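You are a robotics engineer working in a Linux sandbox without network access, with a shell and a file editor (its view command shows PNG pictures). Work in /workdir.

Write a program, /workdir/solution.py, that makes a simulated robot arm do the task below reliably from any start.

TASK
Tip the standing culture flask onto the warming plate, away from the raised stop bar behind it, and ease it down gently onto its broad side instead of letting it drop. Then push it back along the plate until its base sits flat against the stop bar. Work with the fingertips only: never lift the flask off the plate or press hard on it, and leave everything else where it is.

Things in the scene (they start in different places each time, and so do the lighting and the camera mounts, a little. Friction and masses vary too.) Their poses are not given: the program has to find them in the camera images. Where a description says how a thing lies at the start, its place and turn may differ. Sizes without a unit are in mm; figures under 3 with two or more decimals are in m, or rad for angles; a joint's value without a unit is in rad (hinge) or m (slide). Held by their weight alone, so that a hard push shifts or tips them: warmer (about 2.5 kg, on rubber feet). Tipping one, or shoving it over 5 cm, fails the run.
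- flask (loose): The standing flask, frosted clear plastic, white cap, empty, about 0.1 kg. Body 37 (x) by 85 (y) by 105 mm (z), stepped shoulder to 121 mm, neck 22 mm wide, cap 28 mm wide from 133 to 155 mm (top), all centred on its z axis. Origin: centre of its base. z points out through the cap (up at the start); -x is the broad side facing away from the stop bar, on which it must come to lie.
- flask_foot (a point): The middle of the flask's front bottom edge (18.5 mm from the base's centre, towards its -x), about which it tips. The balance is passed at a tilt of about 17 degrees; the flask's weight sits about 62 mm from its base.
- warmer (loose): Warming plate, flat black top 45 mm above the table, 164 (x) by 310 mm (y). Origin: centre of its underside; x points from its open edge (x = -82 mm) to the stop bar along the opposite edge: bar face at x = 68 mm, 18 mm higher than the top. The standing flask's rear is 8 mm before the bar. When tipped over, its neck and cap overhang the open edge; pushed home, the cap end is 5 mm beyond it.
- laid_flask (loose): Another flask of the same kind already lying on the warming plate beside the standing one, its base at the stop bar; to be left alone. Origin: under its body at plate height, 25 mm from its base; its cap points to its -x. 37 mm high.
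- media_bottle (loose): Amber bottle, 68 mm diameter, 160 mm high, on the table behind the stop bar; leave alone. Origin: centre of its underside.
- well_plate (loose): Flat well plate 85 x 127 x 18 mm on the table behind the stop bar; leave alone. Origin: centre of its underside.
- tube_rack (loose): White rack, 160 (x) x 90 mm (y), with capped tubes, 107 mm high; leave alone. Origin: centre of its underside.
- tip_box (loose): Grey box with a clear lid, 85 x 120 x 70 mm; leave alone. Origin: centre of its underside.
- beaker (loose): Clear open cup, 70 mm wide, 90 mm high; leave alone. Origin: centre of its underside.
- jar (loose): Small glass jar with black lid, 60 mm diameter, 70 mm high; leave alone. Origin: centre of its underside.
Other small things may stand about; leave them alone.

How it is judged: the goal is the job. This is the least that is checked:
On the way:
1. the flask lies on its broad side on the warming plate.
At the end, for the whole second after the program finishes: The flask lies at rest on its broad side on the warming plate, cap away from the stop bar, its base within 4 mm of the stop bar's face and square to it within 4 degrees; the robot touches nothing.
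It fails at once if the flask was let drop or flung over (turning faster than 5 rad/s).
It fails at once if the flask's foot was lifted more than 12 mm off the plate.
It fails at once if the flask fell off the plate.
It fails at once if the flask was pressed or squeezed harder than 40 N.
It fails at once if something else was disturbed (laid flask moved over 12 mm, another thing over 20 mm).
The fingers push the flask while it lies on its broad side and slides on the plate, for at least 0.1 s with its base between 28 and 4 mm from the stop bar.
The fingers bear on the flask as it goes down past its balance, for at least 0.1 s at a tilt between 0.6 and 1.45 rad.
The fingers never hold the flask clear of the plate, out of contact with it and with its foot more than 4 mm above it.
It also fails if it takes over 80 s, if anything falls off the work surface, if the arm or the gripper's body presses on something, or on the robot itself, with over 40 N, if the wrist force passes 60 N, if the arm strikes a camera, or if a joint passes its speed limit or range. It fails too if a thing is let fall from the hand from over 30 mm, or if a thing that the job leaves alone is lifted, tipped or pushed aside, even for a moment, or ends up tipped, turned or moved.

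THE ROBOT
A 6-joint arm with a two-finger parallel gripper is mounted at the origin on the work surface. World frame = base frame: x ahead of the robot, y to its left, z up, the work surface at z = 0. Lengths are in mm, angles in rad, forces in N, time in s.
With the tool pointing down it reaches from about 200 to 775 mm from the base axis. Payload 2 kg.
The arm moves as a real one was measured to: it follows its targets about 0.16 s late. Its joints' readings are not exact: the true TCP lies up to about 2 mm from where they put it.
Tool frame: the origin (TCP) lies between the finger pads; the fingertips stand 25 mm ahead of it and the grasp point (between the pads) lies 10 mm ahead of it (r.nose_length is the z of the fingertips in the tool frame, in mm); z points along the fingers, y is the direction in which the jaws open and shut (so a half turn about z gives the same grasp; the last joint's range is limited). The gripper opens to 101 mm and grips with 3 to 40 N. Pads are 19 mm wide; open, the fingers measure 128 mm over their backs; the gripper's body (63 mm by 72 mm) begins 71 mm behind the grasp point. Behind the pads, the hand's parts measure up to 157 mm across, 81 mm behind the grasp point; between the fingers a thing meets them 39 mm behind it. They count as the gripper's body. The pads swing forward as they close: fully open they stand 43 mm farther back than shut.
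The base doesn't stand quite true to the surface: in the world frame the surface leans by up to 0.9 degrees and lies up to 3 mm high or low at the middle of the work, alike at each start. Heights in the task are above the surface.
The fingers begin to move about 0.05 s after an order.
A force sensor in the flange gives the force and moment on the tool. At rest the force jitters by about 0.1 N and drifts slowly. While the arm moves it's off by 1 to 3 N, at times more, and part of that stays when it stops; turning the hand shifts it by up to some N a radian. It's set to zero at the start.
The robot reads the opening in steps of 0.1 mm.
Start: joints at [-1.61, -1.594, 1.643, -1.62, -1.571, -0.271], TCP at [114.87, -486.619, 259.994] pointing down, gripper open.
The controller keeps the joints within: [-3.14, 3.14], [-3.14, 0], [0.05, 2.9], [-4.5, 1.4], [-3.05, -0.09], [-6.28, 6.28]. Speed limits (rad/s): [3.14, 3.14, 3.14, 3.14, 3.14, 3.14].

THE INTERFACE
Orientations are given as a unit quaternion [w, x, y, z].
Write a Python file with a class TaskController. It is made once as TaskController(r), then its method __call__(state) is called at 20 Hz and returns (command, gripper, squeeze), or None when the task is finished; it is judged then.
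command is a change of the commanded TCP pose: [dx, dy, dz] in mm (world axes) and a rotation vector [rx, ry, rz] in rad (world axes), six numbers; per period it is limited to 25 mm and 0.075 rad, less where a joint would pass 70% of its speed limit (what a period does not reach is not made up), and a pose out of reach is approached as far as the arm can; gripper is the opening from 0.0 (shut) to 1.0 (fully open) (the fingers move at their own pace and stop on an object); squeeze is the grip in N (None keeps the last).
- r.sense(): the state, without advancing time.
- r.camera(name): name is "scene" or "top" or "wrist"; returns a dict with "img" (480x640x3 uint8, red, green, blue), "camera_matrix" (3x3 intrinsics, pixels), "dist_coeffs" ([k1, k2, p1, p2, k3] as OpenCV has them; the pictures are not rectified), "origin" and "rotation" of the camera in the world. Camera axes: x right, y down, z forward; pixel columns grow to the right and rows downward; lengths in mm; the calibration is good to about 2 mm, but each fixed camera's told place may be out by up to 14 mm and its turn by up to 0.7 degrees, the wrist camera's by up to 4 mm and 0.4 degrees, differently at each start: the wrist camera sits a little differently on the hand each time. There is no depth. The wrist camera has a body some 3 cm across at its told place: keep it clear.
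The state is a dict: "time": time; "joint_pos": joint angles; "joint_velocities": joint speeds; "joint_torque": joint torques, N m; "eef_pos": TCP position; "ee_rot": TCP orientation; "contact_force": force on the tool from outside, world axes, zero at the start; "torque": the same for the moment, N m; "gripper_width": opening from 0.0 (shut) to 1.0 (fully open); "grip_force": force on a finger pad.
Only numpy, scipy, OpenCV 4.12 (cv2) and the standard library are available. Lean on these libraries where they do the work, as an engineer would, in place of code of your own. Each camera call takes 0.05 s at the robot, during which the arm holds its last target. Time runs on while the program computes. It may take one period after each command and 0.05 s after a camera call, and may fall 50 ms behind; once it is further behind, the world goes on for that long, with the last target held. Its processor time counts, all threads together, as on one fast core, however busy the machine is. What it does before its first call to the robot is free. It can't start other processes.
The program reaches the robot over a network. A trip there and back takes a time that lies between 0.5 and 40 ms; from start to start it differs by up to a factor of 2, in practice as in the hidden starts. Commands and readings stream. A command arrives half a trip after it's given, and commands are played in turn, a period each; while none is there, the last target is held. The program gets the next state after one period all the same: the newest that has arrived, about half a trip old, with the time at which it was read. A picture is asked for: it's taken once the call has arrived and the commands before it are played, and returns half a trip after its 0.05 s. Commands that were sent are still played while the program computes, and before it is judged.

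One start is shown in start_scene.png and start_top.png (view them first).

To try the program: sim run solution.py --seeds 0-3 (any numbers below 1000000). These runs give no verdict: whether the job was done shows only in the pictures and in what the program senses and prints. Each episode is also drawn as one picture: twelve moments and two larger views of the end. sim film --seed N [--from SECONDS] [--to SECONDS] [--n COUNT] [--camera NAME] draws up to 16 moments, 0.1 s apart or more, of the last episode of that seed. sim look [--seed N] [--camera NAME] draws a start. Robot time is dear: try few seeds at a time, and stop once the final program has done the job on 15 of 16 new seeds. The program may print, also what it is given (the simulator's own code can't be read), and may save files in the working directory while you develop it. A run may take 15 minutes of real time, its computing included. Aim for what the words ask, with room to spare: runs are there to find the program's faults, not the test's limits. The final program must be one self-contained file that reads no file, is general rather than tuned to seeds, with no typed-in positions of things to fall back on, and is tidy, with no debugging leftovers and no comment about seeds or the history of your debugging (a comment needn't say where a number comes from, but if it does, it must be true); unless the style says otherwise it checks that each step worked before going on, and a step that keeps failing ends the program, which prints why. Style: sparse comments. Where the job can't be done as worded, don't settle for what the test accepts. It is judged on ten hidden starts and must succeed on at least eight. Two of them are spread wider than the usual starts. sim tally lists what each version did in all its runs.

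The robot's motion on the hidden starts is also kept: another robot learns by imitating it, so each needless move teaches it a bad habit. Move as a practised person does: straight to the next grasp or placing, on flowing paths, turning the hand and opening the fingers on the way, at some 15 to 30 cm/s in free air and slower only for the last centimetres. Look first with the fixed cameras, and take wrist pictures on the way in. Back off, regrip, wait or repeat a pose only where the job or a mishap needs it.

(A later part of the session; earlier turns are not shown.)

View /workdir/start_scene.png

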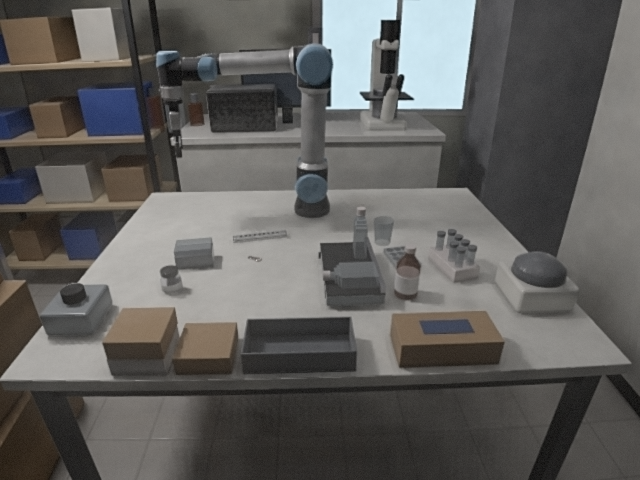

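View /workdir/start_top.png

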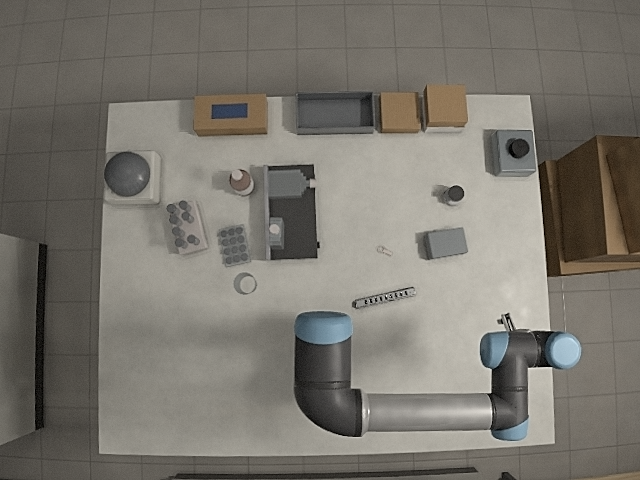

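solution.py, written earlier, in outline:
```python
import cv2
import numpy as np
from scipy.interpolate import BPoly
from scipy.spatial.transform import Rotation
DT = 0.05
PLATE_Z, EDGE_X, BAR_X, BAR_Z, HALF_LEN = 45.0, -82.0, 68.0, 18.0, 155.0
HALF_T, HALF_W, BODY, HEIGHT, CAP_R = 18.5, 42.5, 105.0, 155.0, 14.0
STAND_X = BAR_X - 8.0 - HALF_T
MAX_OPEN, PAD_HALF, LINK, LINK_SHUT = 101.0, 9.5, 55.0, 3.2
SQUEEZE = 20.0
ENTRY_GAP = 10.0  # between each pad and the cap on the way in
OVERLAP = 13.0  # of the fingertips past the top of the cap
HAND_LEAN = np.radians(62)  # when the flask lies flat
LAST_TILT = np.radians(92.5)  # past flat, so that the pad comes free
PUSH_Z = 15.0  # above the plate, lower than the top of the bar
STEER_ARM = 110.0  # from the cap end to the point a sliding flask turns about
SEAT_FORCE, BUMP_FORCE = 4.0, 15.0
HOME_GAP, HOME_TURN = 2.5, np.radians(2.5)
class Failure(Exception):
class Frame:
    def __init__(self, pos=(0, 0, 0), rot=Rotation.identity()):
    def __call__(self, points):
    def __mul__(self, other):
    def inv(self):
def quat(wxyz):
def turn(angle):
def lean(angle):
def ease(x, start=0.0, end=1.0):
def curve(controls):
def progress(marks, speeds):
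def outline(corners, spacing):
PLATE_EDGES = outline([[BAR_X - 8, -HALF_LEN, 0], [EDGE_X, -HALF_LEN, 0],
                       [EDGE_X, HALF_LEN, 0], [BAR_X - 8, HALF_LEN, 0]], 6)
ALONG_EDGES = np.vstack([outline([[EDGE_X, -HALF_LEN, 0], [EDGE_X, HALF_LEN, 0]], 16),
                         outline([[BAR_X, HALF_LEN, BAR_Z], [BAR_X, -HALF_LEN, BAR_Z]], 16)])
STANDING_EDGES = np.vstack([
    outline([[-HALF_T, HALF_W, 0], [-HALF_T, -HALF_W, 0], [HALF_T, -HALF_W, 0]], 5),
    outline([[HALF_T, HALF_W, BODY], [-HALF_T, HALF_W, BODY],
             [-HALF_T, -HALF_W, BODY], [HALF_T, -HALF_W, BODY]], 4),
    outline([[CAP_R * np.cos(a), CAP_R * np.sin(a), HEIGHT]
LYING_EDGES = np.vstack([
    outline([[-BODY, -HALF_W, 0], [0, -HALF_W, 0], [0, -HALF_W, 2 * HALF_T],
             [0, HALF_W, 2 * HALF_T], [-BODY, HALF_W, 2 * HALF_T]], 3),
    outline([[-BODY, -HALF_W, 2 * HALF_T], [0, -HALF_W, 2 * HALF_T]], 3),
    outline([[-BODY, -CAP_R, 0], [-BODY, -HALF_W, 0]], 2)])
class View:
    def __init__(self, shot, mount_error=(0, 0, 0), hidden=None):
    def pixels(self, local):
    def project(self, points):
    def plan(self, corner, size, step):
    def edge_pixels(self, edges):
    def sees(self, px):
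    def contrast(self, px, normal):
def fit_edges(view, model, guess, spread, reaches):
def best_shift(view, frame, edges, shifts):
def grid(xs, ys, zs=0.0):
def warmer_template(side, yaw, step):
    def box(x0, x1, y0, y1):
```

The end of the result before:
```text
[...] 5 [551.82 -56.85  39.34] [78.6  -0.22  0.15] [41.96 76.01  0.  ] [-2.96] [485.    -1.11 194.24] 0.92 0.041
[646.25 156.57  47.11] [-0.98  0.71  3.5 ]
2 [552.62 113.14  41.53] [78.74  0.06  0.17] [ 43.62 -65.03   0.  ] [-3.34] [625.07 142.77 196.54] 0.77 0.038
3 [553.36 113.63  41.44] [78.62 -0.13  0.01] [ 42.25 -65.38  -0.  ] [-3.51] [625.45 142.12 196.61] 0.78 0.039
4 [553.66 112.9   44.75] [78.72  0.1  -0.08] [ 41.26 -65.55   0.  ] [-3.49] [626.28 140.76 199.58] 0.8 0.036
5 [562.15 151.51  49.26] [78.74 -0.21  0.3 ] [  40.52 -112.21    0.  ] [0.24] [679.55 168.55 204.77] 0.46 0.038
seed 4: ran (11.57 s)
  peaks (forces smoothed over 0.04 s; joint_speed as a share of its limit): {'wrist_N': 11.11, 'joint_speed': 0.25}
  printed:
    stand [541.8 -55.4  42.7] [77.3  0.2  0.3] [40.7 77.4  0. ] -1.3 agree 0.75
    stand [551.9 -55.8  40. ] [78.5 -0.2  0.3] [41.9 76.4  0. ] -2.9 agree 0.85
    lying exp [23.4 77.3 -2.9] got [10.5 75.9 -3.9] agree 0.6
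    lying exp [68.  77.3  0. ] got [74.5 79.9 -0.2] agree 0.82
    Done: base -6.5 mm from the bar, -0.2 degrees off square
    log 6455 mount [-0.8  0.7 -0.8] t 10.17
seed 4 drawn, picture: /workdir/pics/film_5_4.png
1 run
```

```bash
cd /workdir; cat > show.py <<'E'
from solution import *
import pickle,sys
np.set_printoptions(precision=1,suppress=True,linewidth=200)
fr=lambda a:Frame(a[0],Rotation.from_rotvec(a[1]))
L=pickle.load(open(f'data/r{sys.argv[1]}.pkl','rb'));I=[]
for c in L['calls']:
    if c[0]=='l':
        sh=L['shots'][c[1]][0];v=View(sh,L['mount']);P=fr(c[2]);p=c[4]
        im=cv2.undistort(sh['img'][...,::-1].copy(),v.matrix,np.array(sh['dist_coeffs']))
        im=cv2.resize(cv2.convertScaleAbs(im,alpha=1.4),None,fx=3,fy=3)
        for u in v.project((P*Frame([*p[:2],0],turn(p[2])))(LYING_EDGES[:,0])):cv2.circle(im,tuple(np.round(u*3+1).astype(int)),1,(0,0,255),-1)
        for u in v.project(P(np.vstack([PLATE_EDGES,ALONG_EDGES])[:,0])):cv2.circle(im,tuple(np.round(u*3+1).astype(int)),2,(0,255,0),-1)
        I.append(im[:1100,200:1200])
cv2.imwrite('m.png',np.hstack(I[:2]))
for st,t,o,n in L['st'][55::2]:
    print(round(st['time'],2),n,P.inv()(t),P.inv()(st['eef_pos']),round(o,1),round(st['gripper_width']*101,1),P.rot.inv().apply(st['contact_force']),round(st['grip_force'],1))
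E
python3 show.py 6455
```

View /workdir/pics/film_5_4.png

View /workdir/m.png

```text
2.98 straddle_cap [ 37.3  78.5 185.7] [ 23.8  87.  205.3] 48.0 47.9 [-0.3 -4.2 -0.3] 0.0
3.08 straddle_cap [ 39.8  77.4 178.2] [ 30.6  82.5 196.7] 48.0 47.9 [-0.2 -4.3 -0.4] 0.0
3.18 straddle_cap [ 41.1  76.7 171.7] [ 35.5  79.6 188.4] 48.0 47.9 [-0.3 -5.1  0.6] 0.0
3.28 straddle_cap [ 41.7  76.5 166.2] [ 38.5  78.  180.7] 48.0 47.9 [-0.2 -4.6  0.4] 0.0
3.38 straddle_cap [ 41.9  76.4 162. ] [ 40.4  77.1 174. ] 48.0 47.9 [ 0.2 -5.   0.2] 0.0
3.48 straddle_cap [ 41.9  76.4 159.9] [ 41.3  76.6 168.2] 48.0 47.9 [-0.  -4.7 -0.1] 0.0
3.58 lay_down [ 39.8  76.5 160.2] [ 41.7  76.5 163.7] 47.5 47.9 [-0.4 -4.5  0.4] 0.0
3.68 lay_down [ 36.3  76.6 160.8] [ 41.5  76.4 161.1] 46.2 47.6 [ 0.1 -4.6 -0.3] 0.0
3.78 lay_down [ 31.4  76.9 161.6] [ 40.1  76.5 160.5] 43.9 46.5 [ 0.3 -4.3 -0. ] 0.0
3.88 lay_down [ 25.4  77.2 162.5] [ 37.   76.7 160.7] 40.1 44.4 [-0.1 -3.7 -0.8] 0.0
3.98 lay_down [ 19.1  77.5 163.3] [ 32.7  76.9 161.4] 36.0 41.0 [-0.3 -4.3  0.1] 0.1
4.08 lay_down [ 12.8  77.8 163.5] [ 27.1  77.1 162.2] 32.5 36.8 [-0.7 -4.  -0.8] 0.1
4.18 lay_down [  6.7  78.1 163. ] [ 21.   77.5 162.9] 31.6 33.2 [-1.6 -4.1 -0.2] 0.0
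4.28 lay_down [  0.2  78.5 162. ] [ 14.8  77.8 163.2] 31.7 31.7 [-0.8 -4.6 -1.5] 0.0
4.38 lay_down [ -6.3  78.8 160.7] [  8.6  78.1 162.9] 31.9 31.7 [-0.5 -3.8 -0.8] 0.0
4.48 lay_down [-12.8  79.1 159.1] [  2.2  78.4 162.1] 32.1 31.9 [-1.  -3.9 -1.2] 0.0
4.58 lay_down [-19.1  79.4 157.3] [ -4.3  78.7 160.9] 32.3 32.0 [-0.2 -4.  -1.1] 0.0
4.68 lay_down [-26.2  79.8 154.9] [-10.8  79.1 159.4] 32.6 32.3 [-1.1 -4.9 -1.7] 0.0
4.78 lay_down [-34.4  80.2 151.7] [-17.2  79.4 157.7] 32.9 32.5 [-1.2 -4.3 -0.1] 0.0
4.88 lay_down [-43.4  80.7 147.4] [-24.2  79.7 155.3] 33.2 32.8 [-0.6 -4.2 -0.9] 0.0
4.98 lay_down [-52.9  81.1 142. ] [-32.   80.1 152.3] 34.5 33.2 [-0.8 -3.8 -1.1] 0.1
5.08 lay_down [-62.5  81.6 135.2] [-40.8  80.6 148.3] 36.7 34.1 [ 0.6 -4.2 -1.6] 0.1
5.18 lay_down [-71.9  82.1 127.3] [-50.   81.1 143.1] 39.1 36.4 [-0.9 -4.5 -1.6] 0.2
5.28 lay_down [-80.6  82.5 118.7] [-59.4  81.5 136.7] 41.5 38.7 [-1.  -4.1 -1.6] 0.2
5.38 lay_down [-88.4  82.9 109.4] [-68.8  82.  129.2] 44.0 41.2 [-1.2 -3.4 -2.3] 0.2
5.48 lay_down [-95.4  83.3  99.5] [-77.6  82.5 120.9] 46.5 43.5 [-1.6 -4.5 -3. ] 0.2
5.58 lay_down [-101.5   83.6   89.1] [-85.7  82.8 111.8] 49.0 46.0 [-0.4 -4.7 -2.3] 0.2
5.68 lay_down [-106.6   83.9   78.3] [-93.   83.2 102.2] 51.5 48.6 [-0.8 -4.4 -2.7] 0.2
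5.78 lay_down [-110.5   84.    68. ] [-99.3  83.5  92. ] 53.9 51.0 [-1.2 -4.3 -3. ] 0.2
5.88 lay_down [-113.    84.2   59. ] [-104.7   83.8   81.4] 56.0 53.5 [-1.7 -3.2 -3.8] 0.2
5.98 lay_down [-114.7   84.3   51.6] [-108.9   84.    71.2] 57.7 55.7 [-1.4 -4.5 -4.2] 0.2
6.08 lay_down [-115.9   84.3   45.7] [-111.9   84.2   62. ] 58.6 57.4 [-1.1 -4.2 -4.2] 0.2
6.18 lay_down [-116.8   84.4   41.3] [-114.    84.3   54.2] 58.9 58.5 [-1.1 -4.3 -4.1] 0.2
6.28 lay_down [-117.4   84.4   38.2] [-115.4   84.3   47.8] 59.1 58.9 [-1.6 -3.3 -4.4] 0.2
6.38 lay_down [-117.8   84.4   35.2] [-116.4   84.4   43. ] 59.3 59.2 [-1.3 -4.6 -4.6] 0.2
6.48 lay_down [-118.2   84.4   32.2] [-117.1   84.4   39.3] 59.6 59.3 [-0.5 -3.9 -5. ] 0.2
6.58 lay_down [-118.1   84.4   29.4] [-117.7   84.4   36.1] 60.1 59.5 [-0.5 -3.8 -4. ] 0.0
6.68 lay_down [-117.8   84.4   26.6] [-118.1   84.4   33.2] 60.7 60.0 [-0.9 -4.2 -4.2] 0.0
6.78 lay_down [-117.5   84.4   25. ] [-118.1   84.4   30.2] 61.2 60.6 [-0.6 -4.2 -4.2] 0.0
6.97 push_home [-121.3   84.4   25. ] [-117.6   84.4   26. ] 61.2 61.1 [-0.8 -4.6 -4.5] 0.0
7.07 push_home [-126.    84.4   25.4] [-118.1   84.5   25.3] 61.2 61.1 [-0.6 -4.1 -4. ] 0.0
7.17 push_home [-131.6   84.5   26.3] [-120.7   84.4   25.2] 61.2 61.1 [-0.4 -4.5 -4.4] 0.0
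7.27 push_home [-138.1   84.6   28.2] [-124.8   84.4   25.4] 61.2 61.1 [-0.1 -4.3 -4. ] 0.0
7.37 push_home [-144.8   84.9   31.8] [-130.1   84.5   26.2] 61.2 61.1 [ 0.1 -4.7 -4.5] 0.0
7.47 push_home [-149.7   85.3   37.2] [-136.2   84.6   27.9] 61.2 61.1 [-0.1 -4.5 -5.1] 0.0
7.57 push_home [-151.3   85.8   43.1] [-142.6   84.9   31.1] 61.2 61.1 [-0.6 -4.2 -4.3] 0.0
7.67 push_home [-149.2   86.2   47.7] [-147.6   85.2   35.8] 61.2 61.1 [-0.5 -4.3 -5. ] 0.0
7.77 push_home [-145.1   86.2   48.3] [-150.    85.6   41.2] 61.2 61.1 [-0.9 -4.7 -4.3] 0.0
7.87 push_home [-140.7   85.9   48.3] [-149.1   85.9   45.6] 61.2 61.1 [-0.5 -5.1 -4.1] 0.0
7.97 push_home [-135.7   84.9   48.3] [-146.    86.1   47.5] 61.2 61.1 [-0.3 -4.3 -4.5] 0.0
8.07 push_home [-130.2   83.8   48.3] [-141.9   85.8   48.1] 61.2 61.1 [-1.1 -4.2 -4.8] 0.0
8.17 push_home [-124.2   82.6   48.3] [-137.1   85.1   48.3] 61.2 61.1 [-1.3 -4.4 -4.7] 0.0
8.27 push_home [-117.5   81.4   48.3] [-131.8   84.    48.3] 61.2 61.1 [-0.3 -4.  -4.1] 0.0
8.37 push_home [-110.8   80.2   48.3] [-126.    82.9   48.3] 61.2 61.1 [-1.3 -4.2 -4.5] 0.4
8.47 push_home [-104.9   79.2   48.3] [-119.6   81.7   48.3] 61.2 61.1 [-1.1 -3.5 -4.1] 0.4
8.57 push_home [-99.8  78.4  48.3] [-113.    80.5   48.3] 61.2 61.1 [-1.7 -3.9 -4.7] 0.4
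8.67 push_home [-95.7  77.8  48.3] [-107.    79.5   48.3] 61.2 61.1 [-1.4 -4.7 -4.3] 0.4
8.77 push_home [-92.3  77.3  48.3] [-101.7   78.7   48.3] 61.2 61.1 [-1.1 -4.4 -4.4] 0.4
8.87 push_home [-89.9  77.3  48.3] [-97.3  78.   48.3] 61.2 61.1 [-1.4 -4.4 -4.3] 0.4
8.97 push_home [-88.4  77.3  48.3] [-93.7  77.5  48.3] 61.2 61.1 [-1.5 -5.1 -4.2] 0.4
9.07 push_home [-87.5  77.3  48.3] [-91.   77.3  48.3] 61.2 61.1 [-1.4 -4.5 -4.2] 0.4
9.17 push_home [-86.6  77.3  48.3] [-89.2  77.3  48.3] 61.2 61.1 [-1.3 -4.2 -3.4] 0.4
9.27 push_home [-85.7  77.3  48.3] [-88.   77.3  48.3] 61.2 61.1 [-1.5 -4.5 -4. ] 0.4
9.37 push_home [-84.8  77.3  48.3] [-87.   77.3  48.3] 61.2 61.1 [-1.6 -4.2 -3.9] 0.4
9.47 push_home [-83.9  77.3  48.3] [-86.1  77.3  48.3] 61.2 61.1 [-1.6 -4.4 -4.1] 0.4
9.57 push_home [-83.   77.3  48.3] [-85.2  77.3  48.3] 61.2 61.1 [-2.  -4.3 -3.9] 0.4
9.67 push_home [-82.1  77.3  48.3] [-84.4  77.3  48.3] 61.2 61.3 [-5.3 -4.1 -2.7] 2.3
9.77 withdraw [-87.   77.3  49. ] [-83.9  77.2  48.3] 61.2 61.3 [-12.   -2.   -1.3] 5.6
9.87 withdraw [-94.8  77.3  53.1] [-83.9  77.3  48.4] 61.2 61.3 [-6.9 -3.4 -3.2] 3.0
9.97 withdraw [-102.5   77.3   62. ] [-86.6  77.4  49.3] 61.2 61.1 [-0.7 -5.1 -4.5] 0.0
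10.07 withdraw [-106.1   77.3   68.3] [-92.9  77.3  52.9] 61.2 61.1 [-0.7 -4.1 -5.1] 0.0
10.17  [-106.1   77.3   68.3] [-99.8  77.2  59.6] 61.2 61.1 [-0.7 -4.6 -4. ] 0.0
```

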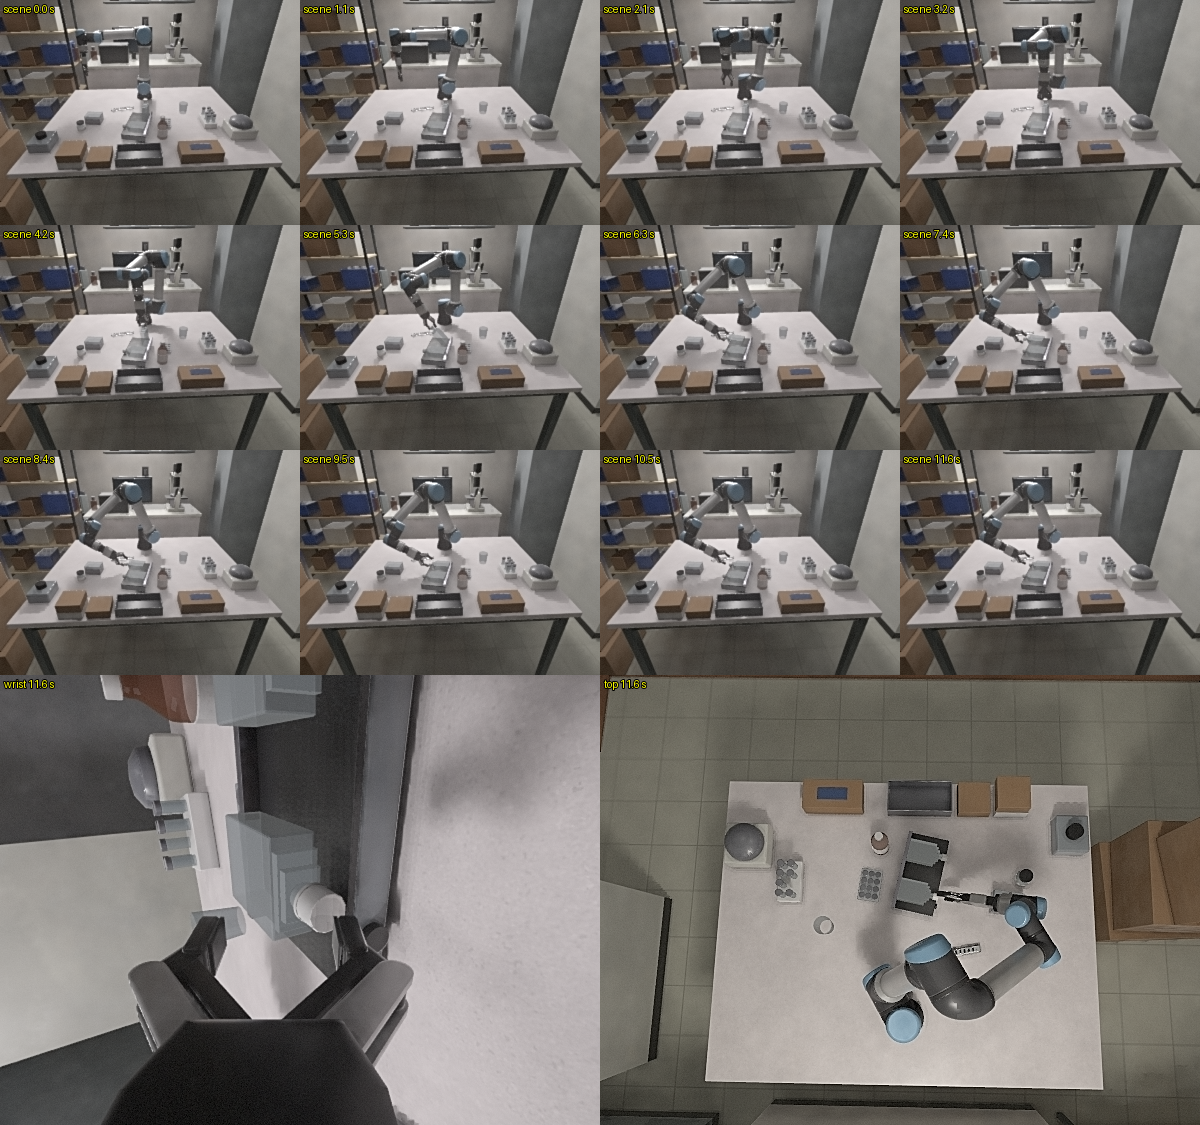

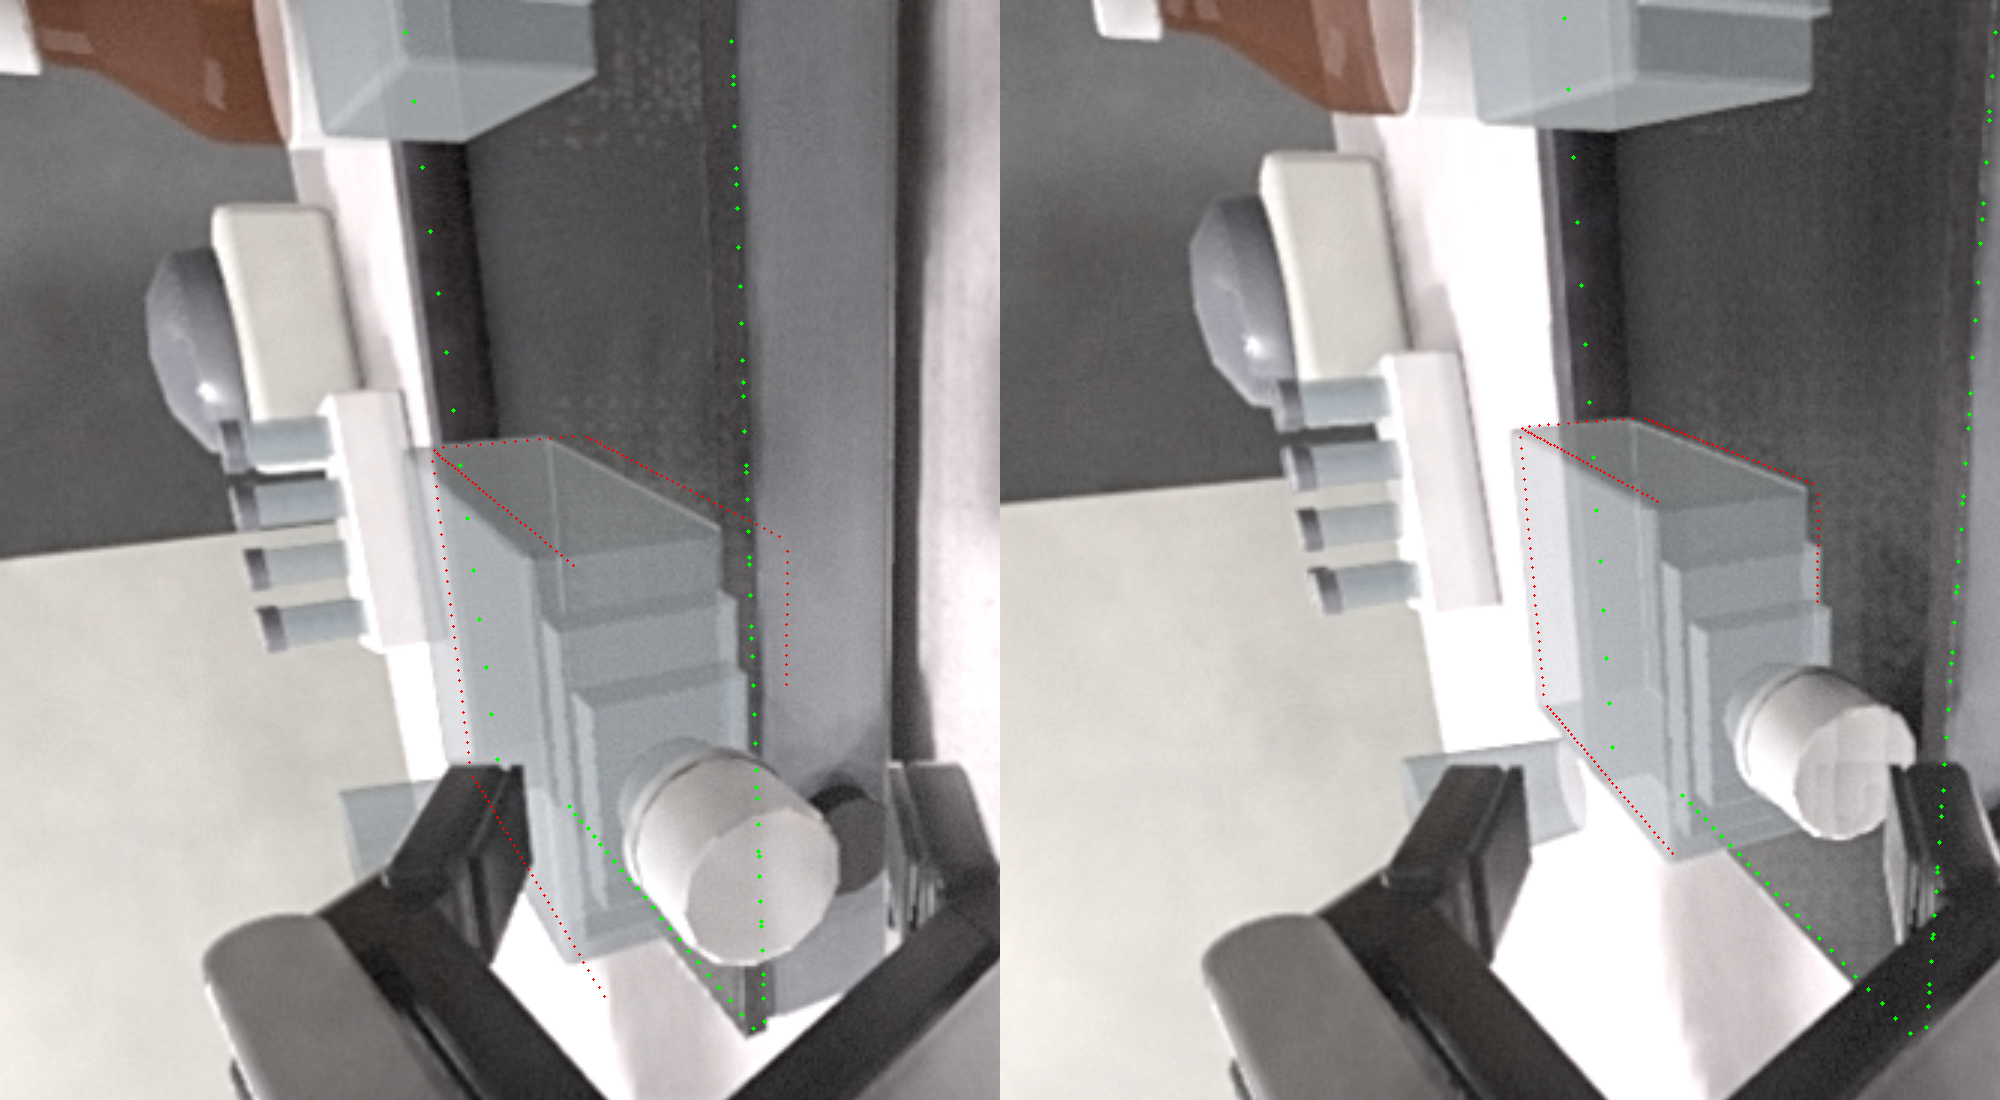

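```bash
cd /workdir; cat > t5.py <<'E'
from solution import *
import pickle
np.set_printoptions(precision=2,suppress=True,linewidth=200)
class R:
    nose_length=25
    def camera(s,n):return cur
for f in ('h1','h-1'):
    h=pickle.load(open(f'data/{f}.pkl','rb'))
    for k in (0,1,2,3,9):
        cur,st=h['shots'][k];c=TaskController(R());c.state=st
        if k==0:c.target=Frame(st['eef_pos'],quat(st['ee_rot']))
        else:c.target=View(cur).from_world.inv()*cft
        c.calibrate_wrist_camera();cft=c.camera_from_tool;print(f,round(st['gripper_width']*101),c.mount_error)
fr=lambda a:Frame(a[0],Rotation.from_rotvec(a[1]))
L=pickle.load(open('data/r6455.pkl','rb'));c=L['calls'][1];v=View(L['shots'][c[1]][0],L['mount']);F=fr(c[6])
for z in (105,113,121):
    ys=np.arange(-50,-10,.25);px=v.project(F([[-5,y,z] for y in ys]))
    pr=cv2.remap(v.img,px[None].astype(np.float32),None,cv2.INTER_CUBIC)[0];g=np.gradient(pr)
    print(z,[(ys[i],round(float(g[i]),1)) for i in range(1,len(g)-1) if g[i]>.6 and g[i]>=g[i-1] and g[i]>g[i+1]])
print(np.array([s[0]['grip_force'] for s in L['st']]).round(3).tolist())
E
python3 t5.py; sim film --seed 4 --from 3.5 --to 8 --n 16 --camera wrist
```

```text
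h1 101 [-0.8   0.73 -0.71]
h1 51 [-0.99  1.23 -0.31]
h1 51 [-1.29  1.06  0.73]
h1 51 [-1.02  1.28 -0.31]
h1 71 [-0.9   1.22 -1.17]
h-1 101 [-0.98  0.71  3.5 ]
h-1 51 [-1.53  0.57  4.46]
h-1 51 [-1.18  0.81  4.85]
h-1 51 [-1.93  0.84  6.89]
h-1 71 [-0.98  0.31  1.26]
105 [(np.float64(-49.25), 1.1), (np.float64(-44.25), 8.2), (np.float64(-43.75), 8.5), (np.float64(-43.0), 6.0), (np.float64(-30.25), 3.5), (np.float64(-18.5), 3.7)]
113 [(np.float64(-49.75), 0.9), (np.float64(-49.0), 1.0), (np.float64(-48.25), 1.0), (np.float64(-46.5), 1.0), (np.float64(-46.0), 1.1), (np.float64(-43.25), 5.6), (np.float64(-42.0), 2.7), (np.float64(-31.0), 3.2), (np.float64(-19.25), 3.8)]
121 [(np.float64(-42.5), 3.9), (np.float64(-31.5), 3.5), (np.float64(-20.25), 4.5)]
[0.0, 0.0, 0.0, 0.0, 0.0, 0.0, 0.0, 0.0, 0.0, 0.0, 0.0, 0.0, 0.0, 0.0, 0.0, 0.0, 0.0, 0.0, 0.0, 0.0, 0.0, 0.0, 0.0, 0.0, 0.0, 0.0, 0.0, 0.0, 0.0, 0.0, 0.0, 0.0, 0.0, 0.0, 0.0, 0.0, 0.0, 0.0, 0.0, 0.0, 0.0, 0.0, 0.0, 0.0, 0.0, 0.0, 0.0, 0.0, 0.0, 0.0, 0.0, 0.0, 0.0, 0.0, 0.0, 0.0, 0.0, 0.0, 0.0, 0.0, 0.0, 0.0, 0.0, 0.0, 0.0, 0.0, 0.0, 0.0, 0.0, 0.0, 0.0, 0.0, 0.0, 0.0, 0.0, 0.114, 0.096, 0.086, 0.1, 0.003, 0.001, 0.001, 0.022, 0.036, 0.03, 0.018, 0.012, 0.0, 0.0, 0.0, 0.0, 0.001, 0.041, 0.045, 0.052, 0.06, 0.067, 0.127, 0.147, 0.153, 0.152, 0.153, 0.155, 0.158, 0.161, 0.164, 0.168, 0.171, 0.175, 0.178, 0.182, 0.185, 0.19, 0.195, 0.199, 0.198, 0.197, 0.195, 0.193, 0.205, 0.236, 0.238, 0.226, 0.205, 0.183, 0.173, 0.176, 0.001, 0.0, 0.0, 0.0, 0.0, 0.0, 0.0, 0.0, 0.0, 0.0, 0.0, 0.0, 0.0, 0.0, 0.0, 0.0, 0.0, 0.0, 0.0, 0.0, 0.0, 0.0, 0.0, 0.0, 0.0, 0.0, 0.0, 0.0, 0.0, 0.0, 0.0, 0.0, 0.0, 1.186, 0.4, 0.389, 0.384, 0.378, 0.374, 0.371, 0.37, 0.37, 0.37, 0.371, 0.372, 0.375, 0.38, 0.381, 0.378, 0.373, 0.372, 0.374, 0.377, 0.379, 0.381, 0.382, 0.382, 0.382, 0.382, 0.382, 2.33, 3.945, 5.563, 4.973, 2.992, 0.0, 0.0, 0.0, 0.0, 0.0, 0.0]
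picture: /workdir/pics/part_0_4.png
```

View /workdir/pics/part_0_4.png

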